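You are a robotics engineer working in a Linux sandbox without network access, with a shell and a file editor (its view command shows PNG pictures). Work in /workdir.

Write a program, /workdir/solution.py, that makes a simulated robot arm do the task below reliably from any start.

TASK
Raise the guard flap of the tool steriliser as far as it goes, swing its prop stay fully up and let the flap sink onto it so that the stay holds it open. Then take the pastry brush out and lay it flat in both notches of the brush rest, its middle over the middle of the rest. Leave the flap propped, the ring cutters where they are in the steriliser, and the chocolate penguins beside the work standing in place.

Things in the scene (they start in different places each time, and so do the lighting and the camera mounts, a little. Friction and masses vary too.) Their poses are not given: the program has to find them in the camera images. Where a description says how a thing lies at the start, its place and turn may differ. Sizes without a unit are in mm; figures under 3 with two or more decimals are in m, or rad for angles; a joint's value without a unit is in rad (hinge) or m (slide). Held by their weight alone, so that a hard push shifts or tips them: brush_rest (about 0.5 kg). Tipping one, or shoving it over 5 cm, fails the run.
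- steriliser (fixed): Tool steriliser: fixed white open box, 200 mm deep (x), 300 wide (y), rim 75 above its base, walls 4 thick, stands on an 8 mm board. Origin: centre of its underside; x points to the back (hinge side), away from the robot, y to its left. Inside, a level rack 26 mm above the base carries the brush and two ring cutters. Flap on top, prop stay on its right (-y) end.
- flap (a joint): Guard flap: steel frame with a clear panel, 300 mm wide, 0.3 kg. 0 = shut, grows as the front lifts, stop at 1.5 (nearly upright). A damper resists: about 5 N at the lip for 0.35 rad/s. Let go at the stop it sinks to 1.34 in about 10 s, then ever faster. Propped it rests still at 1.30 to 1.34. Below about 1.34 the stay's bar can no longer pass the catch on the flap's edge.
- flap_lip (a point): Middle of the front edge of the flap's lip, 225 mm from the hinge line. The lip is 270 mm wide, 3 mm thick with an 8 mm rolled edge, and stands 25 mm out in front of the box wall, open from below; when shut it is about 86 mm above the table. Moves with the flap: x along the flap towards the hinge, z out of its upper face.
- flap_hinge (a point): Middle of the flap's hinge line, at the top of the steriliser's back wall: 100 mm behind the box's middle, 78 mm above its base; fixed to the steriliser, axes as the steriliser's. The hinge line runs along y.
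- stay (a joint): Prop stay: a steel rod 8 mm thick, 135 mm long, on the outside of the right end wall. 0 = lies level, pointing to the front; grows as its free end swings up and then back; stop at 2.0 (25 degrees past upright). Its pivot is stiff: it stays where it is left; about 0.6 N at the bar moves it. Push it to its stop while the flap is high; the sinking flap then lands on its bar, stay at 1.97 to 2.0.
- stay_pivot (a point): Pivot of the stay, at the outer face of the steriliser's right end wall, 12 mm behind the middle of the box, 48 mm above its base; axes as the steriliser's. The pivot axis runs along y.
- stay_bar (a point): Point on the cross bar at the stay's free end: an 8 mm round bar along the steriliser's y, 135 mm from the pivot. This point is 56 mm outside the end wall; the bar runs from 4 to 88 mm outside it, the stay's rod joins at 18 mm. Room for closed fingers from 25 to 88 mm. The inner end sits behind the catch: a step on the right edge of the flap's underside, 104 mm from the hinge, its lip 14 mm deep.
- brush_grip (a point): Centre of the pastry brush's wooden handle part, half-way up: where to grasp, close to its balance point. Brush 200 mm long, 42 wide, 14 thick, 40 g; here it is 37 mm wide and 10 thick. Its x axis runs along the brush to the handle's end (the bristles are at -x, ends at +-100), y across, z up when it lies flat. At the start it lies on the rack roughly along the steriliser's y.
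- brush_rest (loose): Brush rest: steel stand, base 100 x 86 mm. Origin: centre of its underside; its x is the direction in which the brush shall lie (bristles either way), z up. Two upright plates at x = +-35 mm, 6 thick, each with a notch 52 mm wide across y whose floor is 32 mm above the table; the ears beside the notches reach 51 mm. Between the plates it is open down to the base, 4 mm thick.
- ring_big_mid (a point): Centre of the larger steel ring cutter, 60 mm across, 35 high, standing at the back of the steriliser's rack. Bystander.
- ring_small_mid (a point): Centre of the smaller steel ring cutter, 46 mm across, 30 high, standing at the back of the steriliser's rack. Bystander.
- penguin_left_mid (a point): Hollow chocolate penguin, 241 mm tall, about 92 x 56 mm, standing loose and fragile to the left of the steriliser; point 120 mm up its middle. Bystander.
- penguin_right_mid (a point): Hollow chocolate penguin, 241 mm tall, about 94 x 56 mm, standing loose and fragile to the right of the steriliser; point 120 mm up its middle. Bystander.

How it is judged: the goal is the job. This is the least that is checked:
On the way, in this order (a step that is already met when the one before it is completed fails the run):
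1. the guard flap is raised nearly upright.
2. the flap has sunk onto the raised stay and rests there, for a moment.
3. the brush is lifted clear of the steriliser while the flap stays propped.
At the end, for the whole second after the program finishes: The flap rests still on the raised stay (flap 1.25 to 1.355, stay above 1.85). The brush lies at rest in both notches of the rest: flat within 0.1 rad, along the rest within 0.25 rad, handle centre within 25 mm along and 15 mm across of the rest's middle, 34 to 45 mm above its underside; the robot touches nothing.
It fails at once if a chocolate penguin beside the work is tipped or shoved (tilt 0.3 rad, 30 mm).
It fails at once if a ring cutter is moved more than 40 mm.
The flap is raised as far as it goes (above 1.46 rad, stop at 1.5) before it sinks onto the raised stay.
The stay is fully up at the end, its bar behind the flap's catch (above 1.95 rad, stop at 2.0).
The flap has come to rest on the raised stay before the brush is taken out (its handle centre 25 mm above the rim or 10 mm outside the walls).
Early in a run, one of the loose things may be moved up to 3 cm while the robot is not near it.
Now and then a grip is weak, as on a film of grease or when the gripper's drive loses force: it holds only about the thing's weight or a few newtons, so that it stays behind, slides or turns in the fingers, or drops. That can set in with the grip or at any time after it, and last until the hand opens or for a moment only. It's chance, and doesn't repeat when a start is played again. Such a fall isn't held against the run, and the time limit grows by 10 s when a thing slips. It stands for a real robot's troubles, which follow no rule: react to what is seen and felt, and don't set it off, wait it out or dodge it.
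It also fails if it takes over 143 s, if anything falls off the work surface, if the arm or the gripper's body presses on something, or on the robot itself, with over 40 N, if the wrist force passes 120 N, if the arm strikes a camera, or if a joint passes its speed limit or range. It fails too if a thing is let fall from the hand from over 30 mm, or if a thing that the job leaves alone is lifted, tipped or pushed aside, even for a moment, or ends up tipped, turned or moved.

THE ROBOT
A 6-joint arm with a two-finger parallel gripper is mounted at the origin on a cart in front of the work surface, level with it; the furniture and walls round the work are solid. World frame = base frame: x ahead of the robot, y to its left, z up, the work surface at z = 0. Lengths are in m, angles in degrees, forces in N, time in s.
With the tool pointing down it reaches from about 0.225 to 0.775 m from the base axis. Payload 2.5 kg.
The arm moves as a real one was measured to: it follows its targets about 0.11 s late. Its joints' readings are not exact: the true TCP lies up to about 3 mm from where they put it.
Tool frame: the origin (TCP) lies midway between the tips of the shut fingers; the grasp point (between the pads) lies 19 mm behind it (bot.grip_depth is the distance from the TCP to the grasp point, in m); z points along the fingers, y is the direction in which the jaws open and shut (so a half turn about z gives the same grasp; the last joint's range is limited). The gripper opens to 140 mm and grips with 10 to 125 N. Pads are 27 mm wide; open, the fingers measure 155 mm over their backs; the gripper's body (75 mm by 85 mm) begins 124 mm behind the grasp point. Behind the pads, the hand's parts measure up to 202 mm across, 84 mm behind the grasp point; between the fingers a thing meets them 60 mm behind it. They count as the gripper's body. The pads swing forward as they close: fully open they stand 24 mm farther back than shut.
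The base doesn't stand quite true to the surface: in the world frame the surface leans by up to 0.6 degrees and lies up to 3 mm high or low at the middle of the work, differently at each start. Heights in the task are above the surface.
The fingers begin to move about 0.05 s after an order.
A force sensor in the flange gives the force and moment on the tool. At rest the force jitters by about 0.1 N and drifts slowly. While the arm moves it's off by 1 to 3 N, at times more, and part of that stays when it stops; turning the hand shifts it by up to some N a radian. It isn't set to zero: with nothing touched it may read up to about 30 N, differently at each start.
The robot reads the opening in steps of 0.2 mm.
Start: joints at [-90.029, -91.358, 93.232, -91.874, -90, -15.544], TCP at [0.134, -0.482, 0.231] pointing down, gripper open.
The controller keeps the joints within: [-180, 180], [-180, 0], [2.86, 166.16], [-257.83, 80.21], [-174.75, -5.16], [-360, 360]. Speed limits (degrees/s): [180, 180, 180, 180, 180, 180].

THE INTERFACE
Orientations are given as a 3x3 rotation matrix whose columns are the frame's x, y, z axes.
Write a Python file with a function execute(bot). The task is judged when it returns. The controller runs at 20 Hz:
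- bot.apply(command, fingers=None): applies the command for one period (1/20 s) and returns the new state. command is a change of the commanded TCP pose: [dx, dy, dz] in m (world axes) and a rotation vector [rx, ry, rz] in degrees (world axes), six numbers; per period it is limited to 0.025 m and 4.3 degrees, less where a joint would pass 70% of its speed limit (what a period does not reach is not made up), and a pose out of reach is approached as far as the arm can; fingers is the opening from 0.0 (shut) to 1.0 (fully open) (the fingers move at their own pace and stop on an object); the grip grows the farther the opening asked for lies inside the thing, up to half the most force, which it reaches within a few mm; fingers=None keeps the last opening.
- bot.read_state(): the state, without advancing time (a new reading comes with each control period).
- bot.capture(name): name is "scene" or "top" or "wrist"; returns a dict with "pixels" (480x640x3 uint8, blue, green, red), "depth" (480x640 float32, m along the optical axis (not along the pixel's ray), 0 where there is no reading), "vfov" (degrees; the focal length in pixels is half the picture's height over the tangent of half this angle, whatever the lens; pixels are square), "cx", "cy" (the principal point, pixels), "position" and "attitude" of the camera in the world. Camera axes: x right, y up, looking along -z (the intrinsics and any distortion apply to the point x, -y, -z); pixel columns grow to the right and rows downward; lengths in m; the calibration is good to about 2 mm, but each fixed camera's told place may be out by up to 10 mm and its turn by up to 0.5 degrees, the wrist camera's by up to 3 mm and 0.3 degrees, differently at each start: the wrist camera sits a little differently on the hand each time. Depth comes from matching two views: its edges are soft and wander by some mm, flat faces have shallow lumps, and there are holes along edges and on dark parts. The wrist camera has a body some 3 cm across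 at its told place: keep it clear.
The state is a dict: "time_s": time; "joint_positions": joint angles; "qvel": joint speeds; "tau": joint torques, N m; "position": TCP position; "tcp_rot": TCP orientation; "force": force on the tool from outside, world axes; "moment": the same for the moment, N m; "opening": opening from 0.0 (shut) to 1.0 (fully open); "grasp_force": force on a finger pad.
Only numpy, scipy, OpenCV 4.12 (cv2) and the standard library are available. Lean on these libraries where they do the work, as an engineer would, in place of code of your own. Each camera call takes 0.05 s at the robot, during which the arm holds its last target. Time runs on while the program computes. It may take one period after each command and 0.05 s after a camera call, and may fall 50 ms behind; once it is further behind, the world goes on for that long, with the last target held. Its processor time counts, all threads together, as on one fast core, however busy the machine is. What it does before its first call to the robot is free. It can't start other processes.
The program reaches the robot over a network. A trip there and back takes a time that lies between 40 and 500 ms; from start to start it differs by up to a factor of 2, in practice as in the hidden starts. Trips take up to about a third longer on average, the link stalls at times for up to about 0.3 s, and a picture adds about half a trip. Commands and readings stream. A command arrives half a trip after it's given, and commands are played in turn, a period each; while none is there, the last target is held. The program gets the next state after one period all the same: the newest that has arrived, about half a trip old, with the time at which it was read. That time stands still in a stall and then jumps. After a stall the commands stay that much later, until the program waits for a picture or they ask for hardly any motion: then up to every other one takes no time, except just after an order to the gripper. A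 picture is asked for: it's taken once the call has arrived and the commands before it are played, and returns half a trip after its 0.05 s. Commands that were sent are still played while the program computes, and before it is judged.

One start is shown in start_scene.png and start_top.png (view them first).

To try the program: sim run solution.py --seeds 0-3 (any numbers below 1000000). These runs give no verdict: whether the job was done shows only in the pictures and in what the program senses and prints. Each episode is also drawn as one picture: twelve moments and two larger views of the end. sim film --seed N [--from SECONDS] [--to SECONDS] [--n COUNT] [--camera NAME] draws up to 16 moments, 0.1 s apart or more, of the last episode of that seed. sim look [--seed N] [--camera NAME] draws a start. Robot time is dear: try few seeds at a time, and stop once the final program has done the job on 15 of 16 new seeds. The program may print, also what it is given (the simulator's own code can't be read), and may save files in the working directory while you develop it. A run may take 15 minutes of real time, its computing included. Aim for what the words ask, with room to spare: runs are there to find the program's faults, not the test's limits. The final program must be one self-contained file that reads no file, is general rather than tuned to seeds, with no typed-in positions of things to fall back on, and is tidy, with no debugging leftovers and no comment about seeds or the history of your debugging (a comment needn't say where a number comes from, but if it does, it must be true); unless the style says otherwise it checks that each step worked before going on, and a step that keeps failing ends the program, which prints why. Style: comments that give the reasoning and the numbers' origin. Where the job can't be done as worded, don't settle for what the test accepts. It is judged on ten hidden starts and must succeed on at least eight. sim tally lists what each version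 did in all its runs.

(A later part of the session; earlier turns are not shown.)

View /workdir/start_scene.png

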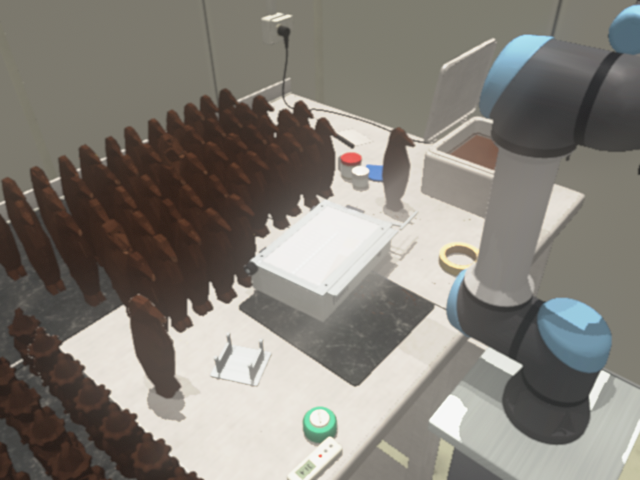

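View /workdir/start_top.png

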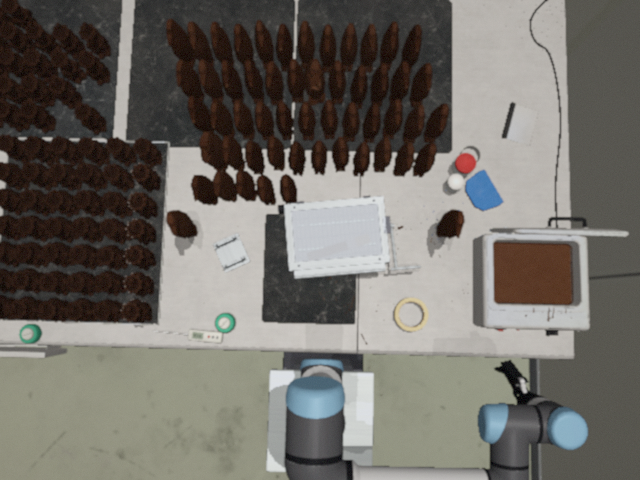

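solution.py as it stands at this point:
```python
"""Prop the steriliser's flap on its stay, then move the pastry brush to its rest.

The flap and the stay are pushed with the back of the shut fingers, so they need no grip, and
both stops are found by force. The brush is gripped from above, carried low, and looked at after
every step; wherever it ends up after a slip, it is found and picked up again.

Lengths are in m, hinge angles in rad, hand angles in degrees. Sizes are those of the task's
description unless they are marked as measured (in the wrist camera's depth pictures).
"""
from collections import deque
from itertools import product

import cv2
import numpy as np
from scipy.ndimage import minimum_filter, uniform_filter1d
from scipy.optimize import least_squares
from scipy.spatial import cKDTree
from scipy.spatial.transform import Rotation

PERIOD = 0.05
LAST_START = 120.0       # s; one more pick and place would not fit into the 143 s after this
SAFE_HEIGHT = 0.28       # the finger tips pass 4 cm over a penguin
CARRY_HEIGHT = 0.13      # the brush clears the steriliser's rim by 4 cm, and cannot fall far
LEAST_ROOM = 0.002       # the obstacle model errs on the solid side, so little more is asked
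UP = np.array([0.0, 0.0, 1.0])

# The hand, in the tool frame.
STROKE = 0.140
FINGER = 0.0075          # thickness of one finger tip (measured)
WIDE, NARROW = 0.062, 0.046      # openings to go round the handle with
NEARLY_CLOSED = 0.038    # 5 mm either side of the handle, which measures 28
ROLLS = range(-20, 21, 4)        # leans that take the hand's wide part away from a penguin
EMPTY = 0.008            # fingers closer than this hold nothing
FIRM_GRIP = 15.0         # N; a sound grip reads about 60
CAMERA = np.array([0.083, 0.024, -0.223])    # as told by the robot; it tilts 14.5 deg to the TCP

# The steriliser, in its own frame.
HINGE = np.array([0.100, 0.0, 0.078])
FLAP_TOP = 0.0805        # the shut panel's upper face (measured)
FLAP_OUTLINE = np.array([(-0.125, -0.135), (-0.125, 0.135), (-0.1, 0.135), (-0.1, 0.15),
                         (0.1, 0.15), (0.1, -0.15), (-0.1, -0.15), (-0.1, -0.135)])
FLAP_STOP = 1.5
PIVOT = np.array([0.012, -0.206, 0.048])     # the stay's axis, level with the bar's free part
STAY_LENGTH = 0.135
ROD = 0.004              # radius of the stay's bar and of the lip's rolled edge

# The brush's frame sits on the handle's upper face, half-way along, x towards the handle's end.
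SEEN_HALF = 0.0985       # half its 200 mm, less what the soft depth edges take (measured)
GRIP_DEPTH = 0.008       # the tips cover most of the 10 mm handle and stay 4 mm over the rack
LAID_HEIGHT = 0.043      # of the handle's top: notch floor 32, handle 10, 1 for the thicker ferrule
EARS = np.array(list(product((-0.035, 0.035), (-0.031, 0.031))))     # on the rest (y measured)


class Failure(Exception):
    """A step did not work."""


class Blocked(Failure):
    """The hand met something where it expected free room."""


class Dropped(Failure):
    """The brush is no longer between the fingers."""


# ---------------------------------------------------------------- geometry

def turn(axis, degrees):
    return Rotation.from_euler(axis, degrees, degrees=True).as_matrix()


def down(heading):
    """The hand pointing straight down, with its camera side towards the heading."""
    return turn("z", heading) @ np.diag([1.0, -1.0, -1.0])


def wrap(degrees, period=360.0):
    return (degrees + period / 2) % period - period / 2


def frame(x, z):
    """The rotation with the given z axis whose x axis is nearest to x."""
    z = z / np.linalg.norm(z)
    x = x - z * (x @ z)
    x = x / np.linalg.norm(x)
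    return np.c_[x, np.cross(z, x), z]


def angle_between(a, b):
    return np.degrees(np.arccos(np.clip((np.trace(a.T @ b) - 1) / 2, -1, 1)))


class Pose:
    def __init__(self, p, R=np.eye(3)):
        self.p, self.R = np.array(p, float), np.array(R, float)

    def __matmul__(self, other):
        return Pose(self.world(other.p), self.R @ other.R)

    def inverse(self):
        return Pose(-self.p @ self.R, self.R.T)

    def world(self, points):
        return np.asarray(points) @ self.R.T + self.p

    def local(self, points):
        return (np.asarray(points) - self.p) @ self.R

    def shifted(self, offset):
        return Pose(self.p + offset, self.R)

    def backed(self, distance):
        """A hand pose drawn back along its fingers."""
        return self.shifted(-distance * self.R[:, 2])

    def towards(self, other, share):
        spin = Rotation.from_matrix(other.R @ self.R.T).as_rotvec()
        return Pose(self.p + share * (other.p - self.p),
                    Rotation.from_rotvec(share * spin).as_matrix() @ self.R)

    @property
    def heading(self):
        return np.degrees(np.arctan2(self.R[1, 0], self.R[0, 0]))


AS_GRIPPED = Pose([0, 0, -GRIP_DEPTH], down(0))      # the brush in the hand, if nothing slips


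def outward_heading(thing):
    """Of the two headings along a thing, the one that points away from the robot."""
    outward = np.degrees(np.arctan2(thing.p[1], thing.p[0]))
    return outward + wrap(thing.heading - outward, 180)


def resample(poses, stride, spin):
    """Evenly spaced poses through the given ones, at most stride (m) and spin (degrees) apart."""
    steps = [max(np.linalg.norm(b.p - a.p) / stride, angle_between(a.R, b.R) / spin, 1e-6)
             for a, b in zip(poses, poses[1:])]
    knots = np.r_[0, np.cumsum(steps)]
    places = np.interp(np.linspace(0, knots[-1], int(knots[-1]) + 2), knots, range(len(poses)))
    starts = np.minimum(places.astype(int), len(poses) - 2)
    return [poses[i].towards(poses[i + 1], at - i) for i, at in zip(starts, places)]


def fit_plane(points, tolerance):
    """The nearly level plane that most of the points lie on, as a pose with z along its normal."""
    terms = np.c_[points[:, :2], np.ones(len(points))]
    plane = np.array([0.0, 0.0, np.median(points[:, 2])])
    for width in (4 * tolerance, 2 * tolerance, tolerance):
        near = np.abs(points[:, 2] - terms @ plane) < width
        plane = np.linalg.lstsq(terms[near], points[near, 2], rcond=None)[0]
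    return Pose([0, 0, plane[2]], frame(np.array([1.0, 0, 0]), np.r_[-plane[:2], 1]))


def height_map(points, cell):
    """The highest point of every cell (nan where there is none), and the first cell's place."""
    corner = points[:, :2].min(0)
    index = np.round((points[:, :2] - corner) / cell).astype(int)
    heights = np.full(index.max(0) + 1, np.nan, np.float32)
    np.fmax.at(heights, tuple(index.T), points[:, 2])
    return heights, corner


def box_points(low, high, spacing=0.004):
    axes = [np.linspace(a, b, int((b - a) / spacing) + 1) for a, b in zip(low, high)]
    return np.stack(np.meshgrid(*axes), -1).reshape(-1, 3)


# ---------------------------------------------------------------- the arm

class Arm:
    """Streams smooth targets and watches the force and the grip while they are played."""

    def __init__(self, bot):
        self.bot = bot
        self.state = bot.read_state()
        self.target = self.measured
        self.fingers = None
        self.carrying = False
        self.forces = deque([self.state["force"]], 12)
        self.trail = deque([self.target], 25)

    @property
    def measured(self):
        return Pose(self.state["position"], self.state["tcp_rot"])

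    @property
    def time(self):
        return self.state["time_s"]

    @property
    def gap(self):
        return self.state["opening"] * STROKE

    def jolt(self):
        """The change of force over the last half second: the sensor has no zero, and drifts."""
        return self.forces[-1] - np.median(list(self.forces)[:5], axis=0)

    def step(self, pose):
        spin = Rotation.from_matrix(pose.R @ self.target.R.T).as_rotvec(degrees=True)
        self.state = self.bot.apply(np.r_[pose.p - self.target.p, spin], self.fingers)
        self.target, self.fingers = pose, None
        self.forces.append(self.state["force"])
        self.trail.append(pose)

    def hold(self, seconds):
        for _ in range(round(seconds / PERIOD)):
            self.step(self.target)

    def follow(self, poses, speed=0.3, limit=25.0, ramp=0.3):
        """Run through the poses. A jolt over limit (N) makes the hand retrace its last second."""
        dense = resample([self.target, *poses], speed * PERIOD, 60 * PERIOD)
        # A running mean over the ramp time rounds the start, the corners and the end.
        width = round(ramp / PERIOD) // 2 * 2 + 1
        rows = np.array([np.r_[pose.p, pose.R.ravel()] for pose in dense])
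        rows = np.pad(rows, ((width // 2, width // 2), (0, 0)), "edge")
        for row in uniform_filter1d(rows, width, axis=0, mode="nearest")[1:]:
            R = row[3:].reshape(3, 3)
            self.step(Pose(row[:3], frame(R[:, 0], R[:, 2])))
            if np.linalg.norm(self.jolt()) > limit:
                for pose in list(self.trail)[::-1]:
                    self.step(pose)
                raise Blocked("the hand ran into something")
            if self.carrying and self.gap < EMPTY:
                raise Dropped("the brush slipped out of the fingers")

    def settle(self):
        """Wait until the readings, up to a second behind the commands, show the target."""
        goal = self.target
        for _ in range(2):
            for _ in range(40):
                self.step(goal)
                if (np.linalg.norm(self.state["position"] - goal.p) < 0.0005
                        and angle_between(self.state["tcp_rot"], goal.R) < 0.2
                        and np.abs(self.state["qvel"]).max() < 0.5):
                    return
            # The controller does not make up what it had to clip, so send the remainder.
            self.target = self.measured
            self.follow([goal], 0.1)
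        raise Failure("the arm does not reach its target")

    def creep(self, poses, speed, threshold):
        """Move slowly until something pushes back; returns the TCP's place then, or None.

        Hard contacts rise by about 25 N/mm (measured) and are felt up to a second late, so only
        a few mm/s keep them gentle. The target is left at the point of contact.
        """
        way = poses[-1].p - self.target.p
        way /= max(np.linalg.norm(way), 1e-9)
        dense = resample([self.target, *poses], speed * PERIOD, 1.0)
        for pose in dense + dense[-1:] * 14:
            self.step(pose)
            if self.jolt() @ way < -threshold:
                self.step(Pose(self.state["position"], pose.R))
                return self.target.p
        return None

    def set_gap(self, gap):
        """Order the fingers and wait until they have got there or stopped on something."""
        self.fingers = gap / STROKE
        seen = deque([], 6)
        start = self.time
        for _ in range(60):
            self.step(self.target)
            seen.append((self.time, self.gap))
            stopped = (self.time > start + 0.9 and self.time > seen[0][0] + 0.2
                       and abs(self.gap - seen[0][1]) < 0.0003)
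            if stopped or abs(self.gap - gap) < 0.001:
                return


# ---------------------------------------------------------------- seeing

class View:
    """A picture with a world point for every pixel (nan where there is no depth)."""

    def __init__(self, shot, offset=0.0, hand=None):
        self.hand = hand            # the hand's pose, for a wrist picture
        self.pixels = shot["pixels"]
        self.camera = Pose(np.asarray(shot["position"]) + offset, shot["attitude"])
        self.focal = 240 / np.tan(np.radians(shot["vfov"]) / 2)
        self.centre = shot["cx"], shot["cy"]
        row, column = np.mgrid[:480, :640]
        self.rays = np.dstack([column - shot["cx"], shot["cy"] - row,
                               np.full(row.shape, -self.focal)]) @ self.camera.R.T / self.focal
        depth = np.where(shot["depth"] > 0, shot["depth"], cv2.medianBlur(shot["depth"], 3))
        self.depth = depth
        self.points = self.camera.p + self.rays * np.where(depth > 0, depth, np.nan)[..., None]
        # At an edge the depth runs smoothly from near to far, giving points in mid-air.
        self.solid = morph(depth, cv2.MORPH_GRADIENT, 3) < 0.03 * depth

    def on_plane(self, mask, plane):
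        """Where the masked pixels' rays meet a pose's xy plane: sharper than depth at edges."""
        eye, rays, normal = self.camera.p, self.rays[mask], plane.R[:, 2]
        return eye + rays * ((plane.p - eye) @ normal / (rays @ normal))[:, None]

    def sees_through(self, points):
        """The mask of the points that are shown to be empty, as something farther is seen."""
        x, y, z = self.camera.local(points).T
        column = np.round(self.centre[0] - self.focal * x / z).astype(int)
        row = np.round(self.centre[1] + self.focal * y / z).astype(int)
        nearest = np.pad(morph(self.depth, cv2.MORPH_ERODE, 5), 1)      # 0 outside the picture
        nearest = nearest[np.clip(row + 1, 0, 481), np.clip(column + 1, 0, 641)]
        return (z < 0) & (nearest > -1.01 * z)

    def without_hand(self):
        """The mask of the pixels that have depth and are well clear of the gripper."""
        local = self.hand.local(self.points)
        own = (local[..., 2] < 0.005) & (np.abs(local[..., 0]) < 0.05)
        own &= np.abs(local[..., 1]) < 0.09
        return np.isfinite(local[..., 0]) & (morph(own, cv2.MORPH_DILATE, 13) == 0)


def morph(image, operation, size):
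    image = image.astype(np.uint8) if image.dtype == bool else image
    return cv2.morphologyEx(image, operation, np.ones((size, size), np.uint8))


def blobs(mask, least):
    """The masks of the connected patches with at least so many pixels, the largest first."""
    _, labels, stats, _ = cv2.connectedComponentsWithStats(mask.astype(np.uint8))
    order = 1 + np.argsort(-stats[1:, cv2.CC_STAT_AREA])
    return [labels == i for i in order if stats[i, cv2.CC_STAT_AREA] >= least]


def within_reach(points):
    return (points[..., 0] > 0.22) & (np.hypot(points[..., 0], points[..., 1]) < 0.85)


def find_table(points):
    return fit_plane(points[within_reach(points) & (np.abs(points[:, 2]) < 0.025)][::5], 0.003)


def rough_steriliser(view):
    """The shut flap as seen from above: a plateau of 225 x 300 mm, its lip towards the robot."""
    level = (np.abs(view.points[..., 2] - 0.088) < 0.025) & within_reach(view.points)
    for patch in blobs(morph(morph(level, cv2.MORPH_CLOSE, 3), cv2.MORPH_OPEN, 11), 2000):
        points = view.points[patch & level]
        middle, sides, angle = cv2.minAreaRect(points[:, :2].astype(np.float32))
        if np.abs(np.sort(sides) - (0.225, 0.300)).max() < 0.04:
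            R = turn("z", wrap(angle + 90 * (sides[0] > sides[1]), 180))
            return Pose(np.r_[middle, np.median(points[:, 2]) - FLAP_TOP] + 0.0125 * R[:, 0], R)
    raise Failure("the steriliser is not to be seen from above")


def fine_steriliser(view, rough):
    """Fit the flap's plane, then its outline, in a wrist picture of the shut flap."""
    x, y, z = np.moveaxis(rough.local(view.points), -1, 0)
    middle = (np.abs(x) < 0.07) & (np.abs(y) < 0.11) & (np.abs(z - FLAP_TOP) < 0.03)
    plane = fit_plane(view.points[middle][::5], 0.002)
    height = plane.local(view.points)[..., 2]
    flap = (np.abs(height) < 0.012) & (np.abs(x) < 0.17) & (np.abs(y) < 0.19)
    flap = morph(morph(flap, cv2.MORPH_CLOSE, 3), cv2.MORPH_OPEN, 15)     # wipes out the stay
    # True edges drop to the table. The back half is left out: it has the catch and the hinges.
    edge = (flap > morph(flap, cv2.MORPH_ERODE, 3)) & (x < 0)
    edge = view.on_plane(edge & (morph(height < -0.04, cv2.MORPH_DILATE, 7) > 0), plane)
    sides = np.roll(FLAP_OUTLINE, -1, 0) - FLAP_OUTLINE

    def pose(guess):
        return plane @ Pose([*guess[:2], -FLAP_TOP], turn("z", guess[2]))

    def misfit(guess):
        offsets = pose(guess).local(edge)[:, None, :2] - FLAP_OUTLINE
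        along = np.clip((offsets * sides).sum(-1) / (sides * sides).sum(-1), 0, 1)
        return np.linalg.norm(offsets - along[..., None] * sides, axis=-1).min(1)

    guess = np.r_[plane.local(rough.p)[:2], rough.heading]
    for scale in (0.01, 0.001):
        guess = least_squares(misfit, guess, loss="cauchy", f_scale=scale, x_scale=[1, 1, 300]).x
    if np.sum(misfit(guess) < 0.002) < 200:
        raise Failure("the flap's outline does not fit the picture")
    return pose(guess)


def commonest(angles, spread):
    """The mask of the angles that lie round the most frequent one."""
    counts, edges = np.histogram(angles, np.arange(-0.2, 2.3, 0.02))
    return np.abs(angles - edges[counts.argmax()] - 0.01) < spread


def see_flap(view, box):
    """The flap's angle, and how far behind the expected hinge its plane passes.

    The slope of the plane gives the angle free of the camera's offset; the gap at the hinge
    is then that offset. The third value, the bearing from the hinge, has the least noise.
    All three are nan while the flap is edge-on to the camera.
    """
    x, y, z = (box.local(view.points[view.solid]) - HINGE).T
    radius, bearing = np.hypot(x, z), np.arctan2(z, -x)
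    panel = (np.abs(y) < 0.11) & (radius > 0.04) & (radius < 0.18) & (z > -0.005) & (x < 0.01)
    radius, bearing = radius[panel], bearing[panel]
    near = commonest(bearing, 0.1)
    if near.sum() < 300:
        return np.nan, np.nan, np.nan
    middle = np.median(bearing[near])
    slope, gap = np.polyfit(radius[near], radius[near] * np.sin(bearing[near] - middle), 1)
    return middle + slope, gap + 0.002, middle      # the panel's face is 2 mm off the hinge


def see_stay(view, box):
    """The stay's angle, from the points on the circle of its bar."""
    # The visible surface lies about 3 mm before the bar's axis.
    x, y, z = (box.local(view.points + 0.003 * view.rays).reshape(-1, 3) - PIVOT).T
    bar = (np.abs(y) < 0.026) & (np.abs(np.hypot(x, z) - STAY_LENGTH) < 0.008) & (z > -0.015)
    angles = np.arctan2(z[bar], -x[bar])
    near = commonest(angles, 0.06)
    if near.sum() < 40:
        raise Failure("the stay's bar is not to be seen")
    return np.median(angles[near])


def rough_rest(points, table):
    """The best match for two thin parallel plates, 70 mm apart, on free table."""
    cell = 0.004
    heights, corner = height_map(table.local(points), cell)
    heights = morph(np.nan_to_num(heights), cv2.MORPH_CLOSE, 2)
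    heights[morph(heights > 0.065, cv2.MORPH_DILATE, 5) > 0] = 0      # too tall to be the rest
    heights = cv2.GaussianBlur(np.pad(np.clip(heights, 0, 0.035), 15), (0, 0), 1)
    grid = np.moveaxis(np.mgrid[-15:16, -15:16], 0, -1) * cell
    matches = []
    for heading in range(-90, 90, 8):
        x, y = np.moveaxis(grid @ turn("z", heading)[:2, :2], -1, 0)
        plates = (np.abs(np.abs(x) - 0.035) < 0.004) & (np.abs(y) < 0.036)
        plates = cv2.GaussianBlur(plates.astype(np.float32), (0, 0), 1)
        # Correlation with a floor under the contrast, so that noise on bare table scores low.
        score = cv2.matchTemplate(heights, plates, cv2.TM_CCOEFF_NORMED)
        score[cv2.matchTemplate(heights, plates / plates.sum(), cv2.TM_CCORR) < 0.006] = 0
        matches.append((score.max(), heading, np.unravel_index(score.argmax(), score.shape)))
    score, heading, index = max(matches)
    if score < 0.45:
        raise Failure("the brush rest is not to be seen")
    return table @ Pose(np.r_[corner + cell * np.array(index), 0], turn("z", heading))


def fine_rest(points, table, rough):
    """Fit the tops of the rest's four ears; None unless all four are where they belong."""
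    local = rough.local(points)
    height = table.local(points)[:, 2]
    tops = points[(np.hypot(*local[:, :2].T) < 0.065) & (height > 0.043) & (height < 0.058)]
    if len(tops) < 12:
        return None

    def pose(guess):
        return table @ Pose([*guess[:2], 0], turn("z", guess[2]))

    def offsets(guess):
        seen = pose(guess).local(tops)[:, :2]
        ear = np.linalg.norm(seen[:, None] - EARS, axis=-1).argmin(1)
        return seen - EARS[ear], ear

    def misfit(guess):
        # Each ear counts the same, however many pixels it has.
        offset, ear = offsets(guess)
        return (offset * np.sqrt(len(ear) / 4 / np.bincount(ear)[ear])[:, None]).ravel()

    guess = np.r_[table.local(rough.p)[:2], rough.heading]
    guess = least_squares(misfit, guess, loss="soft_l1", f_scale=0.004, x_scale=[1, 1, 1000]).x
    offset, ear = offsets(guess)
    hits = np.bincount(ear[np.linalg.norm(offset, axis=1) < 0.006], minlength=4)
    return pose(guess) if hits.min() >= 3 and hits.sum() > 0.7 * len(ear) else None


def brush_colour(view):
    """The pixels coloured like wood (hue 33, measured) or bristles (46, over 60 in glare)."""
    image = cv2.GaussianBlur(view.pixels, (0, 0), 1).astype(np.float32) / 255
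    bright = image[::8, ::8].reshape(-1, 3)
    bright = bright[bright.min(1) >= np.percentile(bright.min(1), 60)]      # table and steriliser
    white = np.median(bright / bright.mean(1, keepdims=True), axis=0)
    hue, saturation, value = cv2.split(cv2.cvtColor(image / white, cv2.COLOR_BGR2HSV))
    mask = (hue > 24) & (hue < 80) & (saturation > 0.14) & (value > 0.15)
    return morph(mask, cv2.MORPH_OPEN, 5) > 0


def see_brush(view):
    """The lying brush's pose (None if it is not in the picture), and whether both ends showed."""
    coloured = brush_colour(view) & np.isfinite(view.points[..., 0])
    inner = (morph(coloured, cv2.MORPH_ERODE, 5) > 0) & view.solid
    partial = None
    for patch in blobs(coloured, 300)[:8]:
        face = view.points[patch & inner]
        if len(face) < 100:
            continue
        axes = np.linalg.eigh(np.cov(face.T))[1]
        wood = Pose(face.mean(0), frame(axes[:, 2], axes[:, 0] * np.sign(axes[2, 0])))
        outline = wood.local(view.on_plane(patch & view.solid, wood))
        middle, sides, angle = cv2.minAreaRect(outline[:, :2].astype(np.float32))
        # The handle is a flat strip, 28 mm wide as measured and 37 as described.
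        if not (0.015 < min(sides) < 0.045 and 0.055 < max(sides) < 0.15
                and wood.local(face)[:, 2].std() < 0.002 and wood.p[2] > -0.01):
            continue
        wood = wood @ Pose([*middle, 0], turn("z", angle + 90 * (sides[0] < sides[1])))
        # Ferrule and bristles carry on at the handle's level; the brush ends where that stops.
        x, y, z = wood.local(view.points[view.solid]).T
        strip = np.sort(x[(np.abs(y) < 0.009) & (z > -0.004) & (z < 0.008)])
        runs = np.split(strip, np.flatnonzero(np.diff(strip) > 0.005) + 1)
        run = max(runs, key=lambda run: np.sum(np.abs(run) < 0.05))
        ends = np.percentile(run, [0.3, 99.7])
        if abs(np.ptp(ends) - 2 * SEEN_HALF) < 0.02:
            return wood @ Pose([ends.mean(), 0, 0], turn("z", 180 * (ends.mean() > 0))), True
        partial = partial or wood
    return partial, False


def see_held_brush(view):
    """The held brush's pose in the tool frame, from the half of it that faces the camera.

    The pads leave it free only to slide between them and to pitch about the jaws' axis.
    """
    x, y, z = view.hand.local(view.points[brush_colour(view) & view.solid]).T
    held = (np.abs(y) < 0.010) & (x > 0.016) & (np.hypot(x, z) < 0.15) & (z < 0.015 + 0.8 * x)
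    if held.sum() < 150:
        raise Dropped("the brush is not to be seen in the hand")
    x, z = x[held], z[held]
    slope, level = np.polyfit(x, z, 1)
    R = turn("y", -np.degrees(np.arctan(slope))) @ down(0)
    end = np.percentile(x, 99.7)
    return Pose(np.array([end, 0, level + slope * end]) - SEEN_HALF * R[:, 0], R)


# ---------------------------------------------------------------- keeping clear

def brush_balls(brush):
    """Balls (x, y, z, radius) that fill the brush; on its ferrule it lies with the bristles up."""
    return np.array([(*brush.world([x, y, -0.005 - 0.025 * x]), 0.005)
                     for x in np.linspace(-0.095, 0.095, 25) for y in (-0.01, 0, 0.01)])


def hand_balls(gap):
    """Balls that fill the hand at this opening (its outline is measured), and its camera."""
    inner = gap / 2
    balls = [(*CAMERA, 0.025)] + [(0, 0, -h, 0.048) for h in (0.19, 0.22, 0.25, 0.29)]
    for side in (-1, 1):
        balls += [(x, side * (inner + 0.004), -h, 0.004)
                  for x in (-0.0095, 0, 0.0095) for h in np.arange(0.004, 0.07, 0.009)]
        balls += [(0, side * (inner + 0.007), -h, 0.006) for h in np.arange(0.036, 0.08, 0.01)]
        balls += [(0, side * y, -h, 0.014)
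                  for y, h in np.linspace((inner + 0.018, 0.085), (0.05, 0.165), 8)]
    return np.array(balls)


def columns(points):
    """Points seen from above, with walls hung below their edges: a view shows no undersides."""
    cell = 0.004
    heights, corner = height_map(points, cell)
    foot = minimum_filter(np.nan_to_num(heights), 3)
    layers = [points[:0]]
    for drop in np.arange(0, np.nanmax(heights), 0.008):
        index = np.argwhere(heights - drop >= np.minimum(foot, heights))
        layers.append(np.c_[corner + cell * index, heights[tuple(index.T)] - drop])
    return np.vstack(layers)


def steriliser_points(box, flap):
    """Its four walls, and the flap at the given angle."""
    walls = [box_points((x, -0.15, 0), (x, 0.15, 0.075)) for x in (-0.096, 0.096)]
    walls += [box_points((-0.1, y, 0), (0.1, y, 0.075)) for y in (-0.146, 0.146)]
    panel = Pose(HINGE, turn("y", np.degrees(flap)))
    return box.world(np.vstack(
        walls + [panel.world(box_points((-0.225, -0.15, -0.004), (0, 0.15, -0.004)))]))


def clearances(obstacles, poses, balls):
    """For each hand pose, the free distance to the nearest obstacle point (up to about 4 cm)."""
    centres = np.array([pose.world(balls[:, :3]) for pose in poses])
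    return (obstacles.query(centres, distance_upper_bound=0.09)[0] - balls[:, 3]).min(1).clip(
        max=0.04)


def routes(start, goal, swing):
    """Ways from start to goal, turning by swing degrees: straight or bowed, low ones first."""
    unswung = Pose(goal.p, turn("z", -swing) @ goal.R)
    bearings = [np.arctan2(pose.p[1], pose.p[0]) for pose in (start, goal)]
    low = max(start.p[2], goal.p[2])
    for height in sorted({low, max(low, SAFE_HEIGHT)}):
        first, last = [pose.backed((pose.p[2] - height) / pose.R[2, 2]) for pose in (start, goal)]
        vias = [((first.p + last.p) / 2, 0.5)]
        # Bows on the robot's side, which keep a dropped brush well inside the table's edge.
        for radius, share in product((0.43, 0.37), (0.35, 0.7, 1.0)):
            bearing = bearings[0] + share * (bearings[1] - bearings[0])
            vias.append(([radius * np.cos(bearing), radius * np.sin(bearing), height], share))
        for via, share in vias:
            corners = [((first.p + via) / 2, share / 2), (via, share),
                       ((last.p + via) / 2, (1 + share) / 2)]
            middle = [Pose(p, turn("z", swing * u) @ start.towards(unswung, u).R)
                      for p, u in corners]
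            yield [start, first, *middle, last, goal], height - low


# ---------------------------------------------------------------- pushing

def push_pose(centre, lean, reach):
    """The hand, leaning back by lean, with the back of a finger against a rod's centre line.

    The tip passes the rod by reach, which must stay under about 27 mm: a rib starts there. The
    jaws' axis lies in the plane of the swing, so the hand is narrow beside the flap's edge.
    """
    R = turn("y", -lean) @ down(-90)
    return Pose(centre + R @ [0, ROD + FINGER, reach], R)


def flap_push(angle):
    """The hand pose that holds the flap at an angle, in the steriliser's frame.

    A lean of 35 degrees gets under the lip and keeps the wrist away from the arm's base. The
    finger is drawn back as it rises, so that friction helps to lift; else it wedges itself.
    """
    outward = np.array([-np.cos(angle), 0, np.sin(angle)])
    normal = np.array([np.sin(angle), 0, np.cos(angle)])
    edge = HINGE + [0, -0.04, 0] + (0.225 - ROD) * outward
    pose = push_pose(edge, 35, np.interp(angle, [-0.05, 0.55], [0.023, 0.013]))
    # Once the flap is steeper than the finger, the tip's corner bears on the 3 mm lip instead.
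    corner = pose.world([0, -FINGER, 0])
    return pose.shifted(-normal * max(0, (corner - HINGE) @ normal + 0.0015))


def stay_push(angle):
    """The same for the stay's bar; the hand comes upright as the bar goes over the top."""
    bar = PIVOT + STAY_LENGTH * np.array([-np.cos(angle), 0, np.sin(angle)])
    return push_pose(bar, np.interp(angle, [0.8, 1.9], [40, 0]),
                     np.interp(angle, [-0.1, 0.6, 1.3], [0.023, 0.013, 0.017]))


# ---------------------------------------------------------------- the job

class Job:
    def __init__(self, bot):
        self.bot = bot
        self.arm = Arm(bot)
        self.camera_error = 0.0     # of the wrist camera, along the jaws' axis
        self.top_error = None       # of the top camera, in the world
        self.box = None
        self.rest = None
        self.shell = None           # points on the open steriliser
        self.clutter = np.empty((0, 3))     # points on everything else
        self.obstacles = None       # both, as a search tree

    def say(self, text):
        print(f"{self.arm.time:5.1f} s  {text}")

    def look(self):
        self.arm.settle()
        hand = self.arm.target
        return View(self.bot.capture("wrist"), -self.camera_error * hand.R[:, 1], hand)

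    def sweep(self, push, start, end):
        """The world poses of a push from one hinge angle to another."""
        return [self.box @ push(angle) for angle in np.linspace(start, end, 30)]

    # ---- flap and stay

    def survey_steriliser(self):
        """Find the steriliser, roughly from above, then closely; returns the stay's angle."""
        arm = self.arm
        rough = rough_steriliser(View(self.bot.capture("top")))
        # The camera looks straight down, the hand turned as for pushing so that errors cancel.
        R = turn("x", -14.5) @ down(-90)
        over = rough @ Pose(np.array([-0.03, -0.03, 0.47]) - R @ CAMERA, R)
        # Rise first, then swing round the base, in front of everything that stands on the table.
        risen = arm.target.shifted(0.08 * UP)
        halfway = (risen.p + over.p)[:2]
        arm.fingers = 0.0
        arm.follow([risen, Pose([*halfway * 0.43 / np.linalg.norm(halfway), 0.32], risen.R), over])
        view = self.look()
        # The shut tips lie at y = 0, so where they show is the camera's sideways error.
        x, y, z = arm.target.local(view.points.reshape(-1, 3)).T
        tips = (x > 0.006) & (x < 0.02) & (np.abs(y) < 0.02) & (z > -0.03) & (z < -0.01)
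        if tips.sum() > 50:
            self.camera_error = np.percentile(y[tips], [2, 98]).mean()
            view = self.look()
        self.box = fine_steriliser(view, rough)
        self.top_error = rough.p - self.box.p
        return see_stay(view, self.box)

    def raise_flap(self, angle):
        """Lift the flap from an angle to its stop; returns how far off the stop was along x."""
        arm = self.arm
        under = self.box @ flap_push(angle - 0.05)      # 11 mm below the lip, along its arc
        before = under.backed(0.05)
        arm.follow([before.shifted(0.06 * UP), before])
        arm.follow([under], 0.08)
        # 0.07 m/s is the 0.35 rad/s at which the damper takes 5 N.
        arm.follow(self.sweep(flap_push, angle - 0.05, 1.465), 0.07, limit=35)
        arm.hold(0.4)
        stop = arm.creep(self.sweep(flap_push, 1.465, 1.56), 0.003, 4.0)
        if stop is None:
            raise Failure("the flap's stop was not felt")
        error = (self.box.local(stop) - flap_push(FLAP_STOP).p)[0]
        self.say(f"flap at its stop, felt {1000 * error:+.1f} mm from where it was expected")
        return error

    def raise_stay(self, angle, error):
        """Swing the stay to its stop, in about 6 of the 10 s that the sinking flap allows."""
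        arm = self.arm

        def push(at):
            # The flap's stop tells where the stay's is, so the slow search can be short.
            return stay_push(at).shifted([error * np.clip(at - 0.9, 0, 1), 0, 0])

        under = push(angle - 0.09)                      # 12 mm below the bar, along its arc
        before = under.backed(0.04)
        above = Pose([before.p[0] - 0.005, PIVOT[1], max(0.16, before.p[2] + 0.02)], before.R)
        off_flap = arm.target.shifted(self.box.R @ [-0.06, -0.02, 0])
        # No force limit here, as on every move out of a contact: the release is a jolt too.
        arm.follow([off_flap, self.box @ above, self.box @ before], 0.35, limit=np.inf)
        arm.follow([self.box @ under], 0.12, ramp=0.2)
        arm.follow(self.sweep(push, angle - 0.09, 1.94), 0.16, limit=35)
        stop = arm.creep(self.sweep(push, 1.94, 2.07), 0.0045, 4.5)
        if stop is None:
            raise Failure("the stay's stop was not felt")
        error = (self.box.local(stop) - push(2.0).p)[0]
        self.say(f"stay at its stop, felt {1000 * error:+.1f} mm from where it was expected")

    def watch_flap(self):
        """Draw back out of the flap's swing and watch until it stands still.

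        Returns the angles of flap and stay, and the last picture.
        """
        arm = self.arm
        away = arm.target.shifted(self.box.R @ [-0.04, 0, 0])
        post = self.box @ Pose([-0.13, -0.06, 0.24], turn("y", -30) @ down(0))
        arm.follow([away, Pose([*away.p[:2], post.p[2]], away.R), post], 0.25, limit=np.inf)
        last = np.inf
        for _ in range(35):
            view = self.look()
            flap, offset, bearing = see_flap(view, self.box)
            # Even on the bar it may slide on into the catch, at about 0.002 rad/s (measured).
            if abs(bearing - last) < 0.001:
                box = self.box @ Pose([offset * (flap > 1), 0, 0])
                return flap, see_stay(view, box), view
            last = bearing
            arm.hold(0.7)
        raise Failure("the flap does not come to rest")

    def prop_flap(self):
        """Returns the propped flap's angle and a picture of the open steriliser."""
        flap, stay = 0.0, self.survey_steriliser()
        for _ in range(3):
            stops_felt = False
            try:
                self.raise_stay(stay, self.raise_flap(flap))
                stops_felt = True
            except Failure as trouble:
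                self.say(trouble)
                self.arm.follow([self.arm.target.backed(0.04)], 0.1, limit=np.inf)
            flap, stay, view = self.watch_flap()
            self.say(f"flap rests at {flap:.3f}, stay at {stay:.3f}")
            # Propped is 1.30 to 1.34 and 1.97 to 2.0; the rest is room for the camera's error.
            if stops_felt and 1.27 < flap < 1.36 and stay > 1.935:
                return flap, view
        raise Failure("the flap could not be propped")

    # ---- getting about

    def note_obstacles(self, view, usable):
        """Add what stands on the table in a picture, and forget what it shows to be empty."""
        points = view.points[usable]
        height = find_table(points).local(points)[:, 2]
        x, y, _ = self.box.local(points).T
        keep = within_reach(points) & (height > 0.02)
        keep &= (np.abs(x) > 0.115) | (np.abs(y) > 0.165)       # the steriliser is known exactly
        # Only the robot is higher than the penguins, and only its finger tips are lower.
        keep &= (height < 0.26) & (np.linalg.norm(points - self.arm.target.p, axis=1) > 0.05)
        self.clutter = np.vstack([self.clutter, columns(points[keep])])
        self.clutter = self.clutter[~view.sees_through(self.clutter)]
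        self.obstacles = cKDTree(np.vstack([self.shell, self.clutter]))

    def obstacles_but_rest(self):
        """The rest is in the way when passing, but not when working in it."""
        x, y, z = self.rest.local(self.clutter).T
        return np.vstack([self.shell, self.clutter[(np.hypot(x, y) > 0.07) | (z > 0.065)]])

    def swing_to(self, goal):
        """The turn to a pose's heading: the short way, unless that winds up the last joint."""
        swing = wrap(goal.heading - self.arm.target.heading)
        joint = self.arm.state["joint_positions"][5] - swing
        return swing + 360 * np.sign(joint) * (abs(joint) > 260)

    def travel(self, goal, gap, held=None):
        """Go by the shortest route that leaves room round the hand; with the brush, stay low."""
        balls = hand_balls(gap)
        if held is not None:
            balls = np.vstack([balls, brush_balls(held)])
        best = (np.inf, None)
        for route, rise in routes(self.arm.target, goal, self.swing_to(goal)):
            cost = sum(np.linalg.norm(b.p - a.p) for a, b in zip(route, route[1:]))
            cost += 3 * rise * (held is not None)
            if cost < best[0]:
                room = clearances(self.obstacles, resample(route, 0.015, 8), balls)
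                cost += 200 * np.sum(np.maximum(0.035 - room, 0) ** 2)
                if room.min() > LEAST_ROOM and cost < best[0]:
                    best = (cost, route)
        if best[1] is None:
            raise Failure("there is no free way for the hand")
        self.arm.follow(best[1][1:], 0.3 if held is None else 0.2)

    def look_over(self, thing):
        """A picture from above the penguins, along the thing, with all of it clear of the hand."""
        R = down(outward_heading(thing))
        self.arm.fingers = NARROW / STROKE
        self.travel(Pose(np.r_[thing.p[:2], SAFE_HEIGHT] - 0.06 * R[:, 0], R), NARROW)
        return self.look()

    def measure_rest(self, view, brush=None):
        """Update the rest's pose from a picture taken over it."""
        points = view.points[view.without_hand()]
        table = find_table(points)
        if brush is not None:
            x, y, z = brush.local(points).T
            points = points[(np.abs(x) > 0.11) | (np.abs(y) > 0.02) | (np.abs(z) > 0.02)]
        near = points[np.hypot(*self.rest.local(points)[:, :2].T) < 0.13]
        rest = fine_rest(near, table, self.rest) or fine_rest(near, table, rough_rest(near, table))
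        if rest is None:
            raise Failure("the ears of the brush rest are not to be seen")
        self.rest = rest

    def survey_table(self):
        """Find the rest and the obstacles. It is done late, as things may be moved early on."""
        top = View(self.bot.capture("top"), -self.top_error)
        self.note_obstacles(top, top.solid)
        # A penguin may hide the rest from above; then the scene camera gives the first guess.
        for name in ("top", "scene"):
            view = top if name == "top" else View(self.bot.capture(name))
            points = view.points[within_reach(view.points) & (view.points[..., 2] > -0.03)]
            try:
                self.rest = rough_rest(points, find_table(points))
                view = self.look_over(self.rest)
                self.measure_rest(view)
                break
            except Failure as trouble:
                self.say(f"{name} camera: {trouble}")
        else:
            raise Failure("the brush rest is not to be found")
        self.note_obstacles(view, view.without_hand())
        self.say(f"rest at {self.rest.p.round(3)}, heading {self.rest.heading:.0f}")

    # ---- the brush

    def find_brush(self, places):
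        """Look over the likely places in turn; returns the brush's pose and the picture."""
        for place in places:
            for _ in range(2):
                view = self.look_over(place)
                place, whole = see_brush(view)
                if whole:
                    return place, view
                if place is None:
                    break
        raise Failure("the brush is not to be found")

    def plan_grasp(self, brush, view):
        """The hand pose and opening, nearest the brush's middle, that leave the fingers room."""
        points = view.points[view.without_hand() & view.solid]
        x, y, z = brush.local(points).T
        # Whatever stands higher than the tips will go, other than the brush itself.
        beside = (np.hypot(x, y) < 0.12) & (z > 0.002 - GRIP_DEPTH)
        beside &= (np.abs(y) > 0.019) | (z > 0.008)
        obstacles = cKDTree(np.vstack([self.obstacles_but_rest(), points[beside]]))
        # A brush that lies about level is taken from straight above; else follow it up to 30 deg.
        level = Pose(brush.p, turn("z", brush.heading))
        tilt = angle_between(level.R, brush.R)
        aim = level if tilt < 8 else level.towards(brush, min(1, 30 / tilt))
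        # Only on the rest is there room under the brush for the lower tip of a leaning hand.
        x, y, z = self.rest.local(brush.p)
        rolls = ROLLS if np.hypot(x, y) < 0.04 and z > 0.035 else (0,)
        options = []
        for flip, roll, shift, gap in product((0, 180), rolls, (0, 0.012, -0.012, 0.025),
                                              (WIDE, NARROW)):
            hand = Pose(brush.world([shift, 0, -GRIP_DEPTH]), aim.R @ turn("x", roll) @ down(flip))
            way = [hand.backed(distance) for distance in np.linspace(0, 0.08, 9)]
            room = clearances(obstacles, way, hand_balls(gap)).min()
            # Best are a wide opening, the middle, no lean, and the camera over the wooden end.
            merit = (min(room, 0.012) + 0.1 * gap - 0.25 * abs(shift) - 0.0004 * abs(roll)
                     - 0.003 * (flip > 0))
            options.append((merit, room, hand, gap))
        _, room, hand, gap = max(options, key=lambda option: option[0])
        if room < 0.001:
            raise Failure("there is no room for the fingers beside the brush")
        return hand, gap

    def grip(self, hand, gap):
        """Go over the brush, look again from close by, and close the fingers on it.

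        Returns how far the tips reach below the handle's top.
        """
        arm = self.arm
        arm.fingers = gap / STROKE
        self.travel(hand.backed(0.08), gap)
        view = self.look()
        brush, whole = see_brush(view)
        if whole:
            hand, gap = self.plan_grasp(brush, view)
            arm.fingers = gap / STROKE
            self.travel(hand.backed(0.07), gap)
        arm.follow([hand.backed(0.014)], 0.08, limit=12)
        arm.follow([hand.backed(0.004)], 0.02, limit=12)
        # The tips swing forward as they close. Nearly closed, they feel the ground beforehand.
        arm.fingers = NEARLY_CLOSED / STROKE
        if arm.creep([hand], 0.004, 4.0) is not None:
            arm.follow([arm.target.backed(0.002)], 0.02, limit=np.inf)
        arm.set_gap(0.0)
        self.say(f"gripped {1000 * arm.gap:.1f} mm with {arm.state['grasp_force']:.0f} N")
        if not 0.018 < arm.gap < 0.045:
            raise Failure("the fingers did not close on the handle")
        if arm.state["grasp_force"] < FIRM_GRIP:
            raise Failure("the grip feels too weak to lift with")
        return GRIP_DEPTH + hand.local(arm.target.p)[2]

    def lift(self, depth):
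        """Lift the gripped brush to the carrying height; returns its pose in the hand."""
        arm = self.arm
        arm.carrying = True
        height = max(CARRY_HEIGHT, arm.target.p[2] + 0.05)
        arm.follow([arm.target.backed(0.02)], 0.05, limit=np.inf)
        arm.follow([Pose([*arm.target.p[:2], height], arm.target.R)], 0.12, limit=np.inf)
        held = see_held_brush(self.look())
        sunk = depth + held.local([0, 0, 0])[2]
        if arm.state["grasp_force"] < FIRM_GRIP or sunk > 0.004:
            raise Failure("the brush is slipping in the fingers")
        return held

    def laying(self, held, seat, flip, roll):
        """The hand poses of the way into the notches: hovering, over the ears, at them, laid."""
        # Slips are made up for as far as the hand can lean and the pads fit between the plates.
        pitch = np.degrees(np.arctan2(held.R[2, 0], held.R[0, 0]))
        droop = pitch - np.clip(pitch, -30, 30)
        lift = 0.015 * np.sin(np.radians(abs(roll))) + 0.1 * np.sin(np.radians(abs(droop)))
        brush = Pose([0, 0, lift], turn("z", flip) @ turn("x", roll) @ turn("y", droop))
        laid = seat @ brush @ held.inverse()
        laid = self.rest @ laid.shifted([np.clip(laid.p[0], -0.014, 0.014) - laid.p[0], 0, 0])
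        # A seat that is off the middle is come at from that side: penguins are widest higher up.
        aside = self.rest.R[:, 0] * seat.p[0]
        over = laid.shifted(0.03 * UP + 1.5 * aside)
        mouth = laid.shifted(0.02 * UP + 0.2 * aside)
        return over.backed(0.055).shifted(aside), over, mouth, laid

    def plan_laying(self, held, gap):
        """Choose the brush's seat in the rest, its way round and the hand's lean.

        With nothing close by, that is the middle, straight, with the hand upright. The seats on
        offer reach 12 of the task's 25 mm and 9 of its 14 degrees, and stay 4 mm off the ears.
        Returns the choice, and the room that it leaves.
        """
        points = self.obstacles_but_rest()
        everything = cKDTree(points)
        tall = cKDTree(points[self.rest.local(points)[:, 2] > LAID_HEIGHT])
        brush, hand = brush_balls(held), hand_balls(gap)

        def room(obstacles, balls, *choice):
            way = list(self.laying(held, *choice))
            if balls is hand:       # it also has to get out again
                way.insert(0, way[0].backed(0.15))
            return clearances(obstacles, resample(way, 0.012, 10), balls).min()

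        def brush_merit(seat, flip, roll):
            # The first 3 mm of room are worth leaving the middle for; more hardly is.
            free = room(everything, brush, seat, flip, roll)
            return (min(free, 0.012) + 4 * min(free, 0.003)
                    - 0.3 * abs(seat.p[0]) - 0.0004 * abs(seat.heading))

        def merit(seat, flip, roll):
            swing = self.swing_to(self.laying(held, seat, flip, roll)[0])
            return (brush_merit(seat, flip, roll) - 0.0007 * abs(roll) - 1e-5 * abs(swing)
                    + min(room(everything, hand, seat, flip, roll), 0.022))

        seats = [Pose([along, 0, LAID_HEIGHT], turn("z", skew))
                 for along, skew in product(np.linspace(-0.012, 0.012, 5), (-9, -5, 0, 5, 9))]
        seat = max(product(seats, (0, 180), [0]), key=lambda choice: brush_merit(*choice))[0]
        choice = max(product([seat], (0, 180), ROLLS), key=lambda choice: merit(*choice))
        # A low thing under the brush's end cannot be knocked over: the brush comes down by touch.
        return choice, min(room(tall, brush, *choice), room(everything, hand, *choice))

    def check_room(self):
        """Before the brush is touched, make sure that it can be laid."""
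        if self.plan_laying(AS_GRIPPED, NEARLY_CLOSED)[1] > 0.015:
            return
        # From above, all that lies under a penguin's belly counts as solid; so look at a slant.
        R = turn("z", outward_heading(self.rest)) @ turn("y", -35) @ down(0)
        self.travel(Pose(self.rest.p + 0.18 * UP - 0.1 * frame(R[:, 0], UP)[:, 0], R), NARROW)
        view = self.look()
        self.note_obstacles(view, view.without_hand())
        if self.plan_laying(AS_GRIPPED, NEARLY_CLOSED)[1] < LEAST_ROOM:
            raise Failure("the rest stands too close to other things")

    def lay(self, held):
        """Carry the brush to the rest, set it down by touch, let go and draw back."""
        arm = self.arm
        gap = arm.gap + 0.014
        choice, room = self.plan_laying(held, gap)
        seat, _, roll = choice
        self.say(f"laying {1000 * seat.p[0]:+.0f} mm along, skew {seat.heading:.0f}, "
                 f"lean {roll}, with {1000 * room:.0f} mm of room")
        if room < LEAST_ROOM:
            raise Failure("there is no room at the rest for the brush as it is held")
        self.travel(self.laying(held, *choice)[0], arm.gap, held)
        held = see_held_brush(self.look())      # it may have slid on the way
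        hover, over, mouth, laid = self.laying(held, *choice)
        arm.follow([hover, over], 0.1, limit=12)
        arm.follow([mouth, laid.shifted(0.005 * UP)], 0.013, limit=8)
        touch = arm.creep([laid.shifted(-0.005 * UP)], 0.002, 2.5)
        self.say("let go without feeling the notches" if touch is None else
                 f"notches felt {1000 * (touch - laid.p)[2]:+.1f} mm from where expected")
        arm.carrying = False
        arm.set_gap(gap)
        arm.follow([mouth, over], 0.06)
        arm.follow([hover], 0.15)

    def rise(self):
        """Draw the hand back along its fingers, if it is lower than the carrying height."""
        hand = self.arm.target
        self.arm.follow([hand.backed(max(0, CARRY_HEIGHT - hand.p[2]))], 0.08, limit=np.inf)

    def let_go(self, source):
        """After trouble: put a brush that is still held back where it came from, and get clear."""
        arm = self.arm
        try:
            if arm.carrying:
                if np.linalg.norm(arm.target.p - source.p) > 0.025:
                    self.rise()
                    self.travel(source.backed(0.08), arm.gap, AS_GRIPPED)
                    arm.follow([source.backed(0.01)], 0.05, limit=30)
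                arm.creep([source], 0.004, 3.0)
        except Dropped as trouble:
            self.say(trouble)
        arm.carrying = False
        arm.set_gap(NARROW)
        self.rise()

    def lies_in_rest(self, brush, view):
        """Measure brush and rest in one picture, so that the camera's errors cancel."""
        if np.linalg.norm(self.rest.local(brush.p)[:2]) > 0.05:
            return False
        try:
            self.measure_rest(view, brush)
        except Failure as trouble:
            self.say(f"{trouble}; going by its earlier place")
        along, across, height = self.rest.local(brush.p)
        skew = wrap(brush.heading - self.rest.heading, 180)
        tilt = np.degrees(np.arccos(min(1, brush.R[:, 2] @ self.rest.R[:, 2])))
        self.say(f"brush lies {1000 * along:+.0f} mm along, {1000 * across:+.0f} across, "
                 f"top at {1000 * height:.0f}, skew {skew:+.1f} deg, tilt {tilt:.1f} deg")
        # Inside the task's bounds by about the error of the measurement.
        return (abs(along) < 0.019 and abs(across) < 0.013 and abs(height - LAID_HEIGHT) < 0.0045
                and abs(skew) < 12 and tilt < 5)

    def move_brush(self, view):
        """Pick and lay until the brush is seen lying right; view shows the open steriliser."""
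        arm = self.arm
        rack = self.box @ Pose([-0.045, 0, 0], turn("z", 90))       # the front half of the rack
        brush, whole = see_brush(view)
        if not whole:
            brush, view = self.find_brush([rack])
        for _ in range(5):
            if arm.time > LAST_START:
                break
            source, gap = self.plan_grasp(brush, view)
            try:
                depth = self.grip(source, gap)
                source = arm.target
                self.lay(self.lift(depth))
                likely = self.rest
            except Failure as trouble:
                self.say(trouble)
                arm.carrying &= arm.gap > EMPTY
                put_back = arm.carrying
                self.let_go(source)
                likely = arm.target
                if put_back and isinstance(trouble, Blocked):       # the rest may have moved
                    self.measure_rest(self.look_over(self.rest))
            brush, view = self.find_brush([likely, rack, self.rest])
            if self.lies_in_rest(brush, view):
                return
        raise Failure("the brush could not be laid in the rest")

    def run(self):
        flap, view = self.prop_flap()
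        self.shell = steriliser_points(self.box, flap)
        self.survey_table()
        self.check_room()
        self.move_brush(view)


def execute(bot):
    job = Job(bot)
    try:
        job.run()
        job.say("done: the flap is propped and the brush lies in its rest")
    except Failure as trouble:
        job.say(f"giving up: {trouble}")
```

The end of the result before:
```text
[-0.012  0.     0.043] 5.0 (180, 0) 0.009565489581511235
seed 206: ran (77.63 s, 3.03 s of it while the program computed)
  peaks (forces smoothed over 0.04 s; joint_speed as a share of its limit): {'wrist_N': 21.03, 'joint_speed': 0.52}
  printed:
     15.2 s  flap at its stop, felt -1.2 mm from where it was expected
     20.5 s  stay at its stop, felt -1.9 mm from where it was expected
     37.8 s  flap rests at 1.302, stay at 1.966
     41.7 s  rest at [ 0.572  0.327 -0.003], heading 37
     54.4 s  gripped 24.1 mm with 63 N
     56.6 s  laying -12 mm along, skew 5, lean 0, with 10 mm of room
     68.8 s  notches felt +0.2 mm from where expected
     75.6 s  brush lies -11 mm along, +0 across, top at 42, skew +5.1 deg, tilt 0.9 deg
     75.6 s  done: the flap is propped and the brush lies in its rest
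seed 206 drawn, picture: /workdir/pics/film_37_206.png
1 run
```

```bash
cd /workdir; python3 - <<'E'
s=open('solution.py').read()
a=s.index("        self.travel(Pose(self.rest.p + 0.18");b=s.index("        if self.plan_laying(AS_GRIPPED, NEARLY_CLOSED)[1] < LEAST")
s=s[:a]+'''        try:
            self.travel(Pose(self.rest.p + 0.18 * UP - 0.1 * frame(R[:, 0], UP)[:, 0], R), NARROW)
            view = self.look()
            self.note_obstacles(view, view.without_hand())
        except Failure as trouble:
            self.say(f"no slanted look: {trouble}")
'''+s[b:]
s=s.replace("stay 4 mm off the ears","stay 3 mm off the ears")
open('solution.py','w').write(s)
E
awk 'length>100{print FILENAME":"FNR}' solution.py; sim run solution.py --seeds 300-307 | grep -v drawn
```

```text
seed 300: ran (84.21 s, 2.83 s of it while the program computed)
  peaks (forces smoothed over 0.04 s; joint_speed as a share of its limit): {'wrist_N': 24.4, 'joint_speed': 0.56}
  printed:
     15.8 s  flap at its stop, felt -1.3 mm from where it was expected
     21.7 s  stay at its stop, felt -0.4 mm from where it was expected
     29.3 s  flap rests at 1.325, stay at 1.990
     33.4 s  rest at [0.425 0.397 0.002], heading 45
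     44.6 s  gripped 27.9 mm with 2 N
     44.6 s  the grip feels too weak to lift with
     63.1 s  gripped 23.9 mm with 63 N
     65.6 s  laying +0 mm along, skew 0, lean 0, with 40 mm of room
     78.0 s  notches felt -0.8 mm from where expected
     81.9 s  brush lies +1 mm along, -1 across, top at 42, skew +0.1 deg, tilt 0.9 deg
     81.9 s  done: the flap is propped and the brush lies in its rest
seed 301: ran (62.94 s, 1.23 s of it while the program computed)
  peaks (forces smoothed over 0.04 s; joint_speed as a share of its limit): {'wrist_N': 22.78, 'joint_speed': 0.47}
  printed:
     15.8 s  flap at its stop, felt -0.7 mm from where it was expected
     21.4 s  stay at its stop, felt -2.0 mm from where it was expected
     28.8 s  flap rests at 1.331, stay at 1.993
     33.1 s  rest at [ 0.451  0.38  -0.002], heading 32
     43.4 s  gripped 24.1 mm with 63 N
     45.8 s  laying +0 mm along, skew 0, lean 0, with 40 mm of room
     57.0 s  notches felt +0.1 mm from where expected
     60.8 s  brush lies +1 mm along, +1 across, top at 42, skew -0.2 deg, tilt 0.8 deg
     60.8 s  done: the flap is propped and the brush lies in its rest
seed 302: ran (46.77 s, 0.67 s of it while the program computed)
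  peaks (forces smoothed over 0.04 s; joint_speed as a share of its limit): {'wrist_N': 19.91, 'joint_speed': 0.57}
  printed:
     15.3 s  flap at its stop, felt -0.6 mm from where it was expected
     21.4 s  stay at its stop, felt -1.3 mm from where it was expected
     40.8 s  flap rests at 1.301, stay at 1.966
     44.2 s  rest at [0.53  0.317 0.002], heading 26
     44.2 s  no slanted look: there is no free way for the hand
     44.2 s  giving up: the rest stands too close to other things
seed 303: ran (78.94 s, 1.74 s of it while the program computed)
  peaks (forces smoothed over 0.04 s; joint_speed as a share of its limit): {'wrist_N': 18.87, 'joint_speed': 0.55}
  printed:
     15.0 s  flap at its stop, felt -1.1 mm from where it was expected
     20.7 s  stay at its stop, felt -1.1 mm from where it was expected
     28.7 s  flap rests at 1.328, stay at 1.990
     32.4 s  rest at [ 0.515  0.383 -0.   ], heading 18
     42.0 s  gripped 27.7 mm with 3 N
     42.0 s  the grip feels too weak to lift with
     59.3 s  gripped 23.9 mm with 63 N
     61.5 s  laying +0 mm along, skew 0, lean 0, with 38 mm of room
     73.4 s  notches felt -1.3 mm from where expected
     77.0 s  brush lies +3 mm along, -0 across, top at 42, skew +0.1 deg, tilt 0.9 deg
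     77.0 s  done: the flap is propped and the brush lies in its rest
seed 304: ran (70.27 s, 1.64 s of it while the program computed)
  peaks (forces smoothed over 0.04 s; joint_speed as a share of its limit): {'wrist_N': 19.56, 'joint_speed': 0.55}
  printed:
     15.2 s  flap at its stop, felt -1.2 mm from where it was expected
     21.0 s  stay at its stop, felt -1.0 mm from where it was expected
     36.9 s  flap rests at 1.296, stay at 1.956
     40.8 s  rest at [0.403 0.394 0.003], heading 46
     50.7 s  gripped 24.1 mm with 63 N
     53.0 s  laying +0 mm along, skew 0, lean 0, with 40 mm of room
     64.5 s  notches felt -0.5 mm from where expected
     68.3 s  brush lies +2 mm along, -1 across, top at 42, skew -0.0 deg, tilt 1.2 deg
     68.3 s  done: the flap is propped and the brush lies in its rest
seed 305: ran (78.66 s, 2.26 s of it while the program computed)
  peaks (forces smoothed over 0.04 s; joint_speed as a share of its limit): {'wrist_N': 31.5, 'joint_speed': 0.51}
  printed:
     16.5 s  flap at its stop, felt -1.4 mm from where it was expected
     22.8 s  stay at its stop, felt -1.6 mm from where it was expected
     40.1 s  flap rests at 1.301, stay at 1.965
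     44.9 s  rest at [0.574 0.388 0.003], heading 32
     55.6 s  gripped 24.1 mm with 63 N
     58.1 s  laying +0 mm along, skew 0, lean -4, with 25 mm of room
     71.8 s  notches felt -1.1 mm from where expected
     76.2 s  brush lies +2 mm along, +1 across, top at 42, skew -0.0 deg, tilt 1.0 deg
     76.2 s  done: the flap is propped and the brush lies in its rest
seed 306: ran (65.55 s, 2.32 s of it while the program computed)
  peaks (forces smoothed over 0.04 s; joint_speed as a share of its limit): {'wrist_N': 23.12, 'joint_speed': 0.53}
  printed:
     15.5 s  flap at its stop, felt -2.0 mm from where it was expected
     21.8 s  stay at its stop, felt -0.2 mm from where it was expected
     29.3 s  flap rests at 1.324, stay at 1.990
     33.5 s  rest at [0.544 0.367 0.008], heading 24
     44.0 s  gripped 24.1 mm with 63 N
     46.4 s  laying +0 mm along, skew 0, lean -8, with 20 mm of room
     59.5 s  notches felt -1.5 mm from where expected
     63.4 s  brush lies +2 mm along, -2 across, top at 42, skew -0.3 deg, tilt 0.8 deg
     63.4 s  done: the flap is propped and the brush lies in its rest
seed 307: ran (61.28 s, 2.23 s of it while the program computed)
  peaks (forces smoothed over 0.04 s; joint_speed as a share of its limit): {'wrist_N': 23.85, 'joint_speed': 0.52}
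  printed:
     15.3 s  flap at its stop, felt -0.9 mm from where it was expected
     21.0 s  stay at its stop, felt -1.4 mm from where it was expected
     29.0 s  flap rests at 1.325, stay at 1.991
     32.5 s  rest at [0.467 0.316 0.004], heading 42
     42.3 s  gripped 24.1 mm with 63 N
     44.5 s  laying +0 mm along, skew 0, lean 0, with 24 mm of room
     55.7 s  notches felt -0.8 mm from where expected
     59.3 s  brush lies +2 mm along, -1 across, top at 43, skew -0.2 deg, tilt 1.5 deg
     59.3 s  done: the flap is propped and the brush lies in its rest
8 run
```

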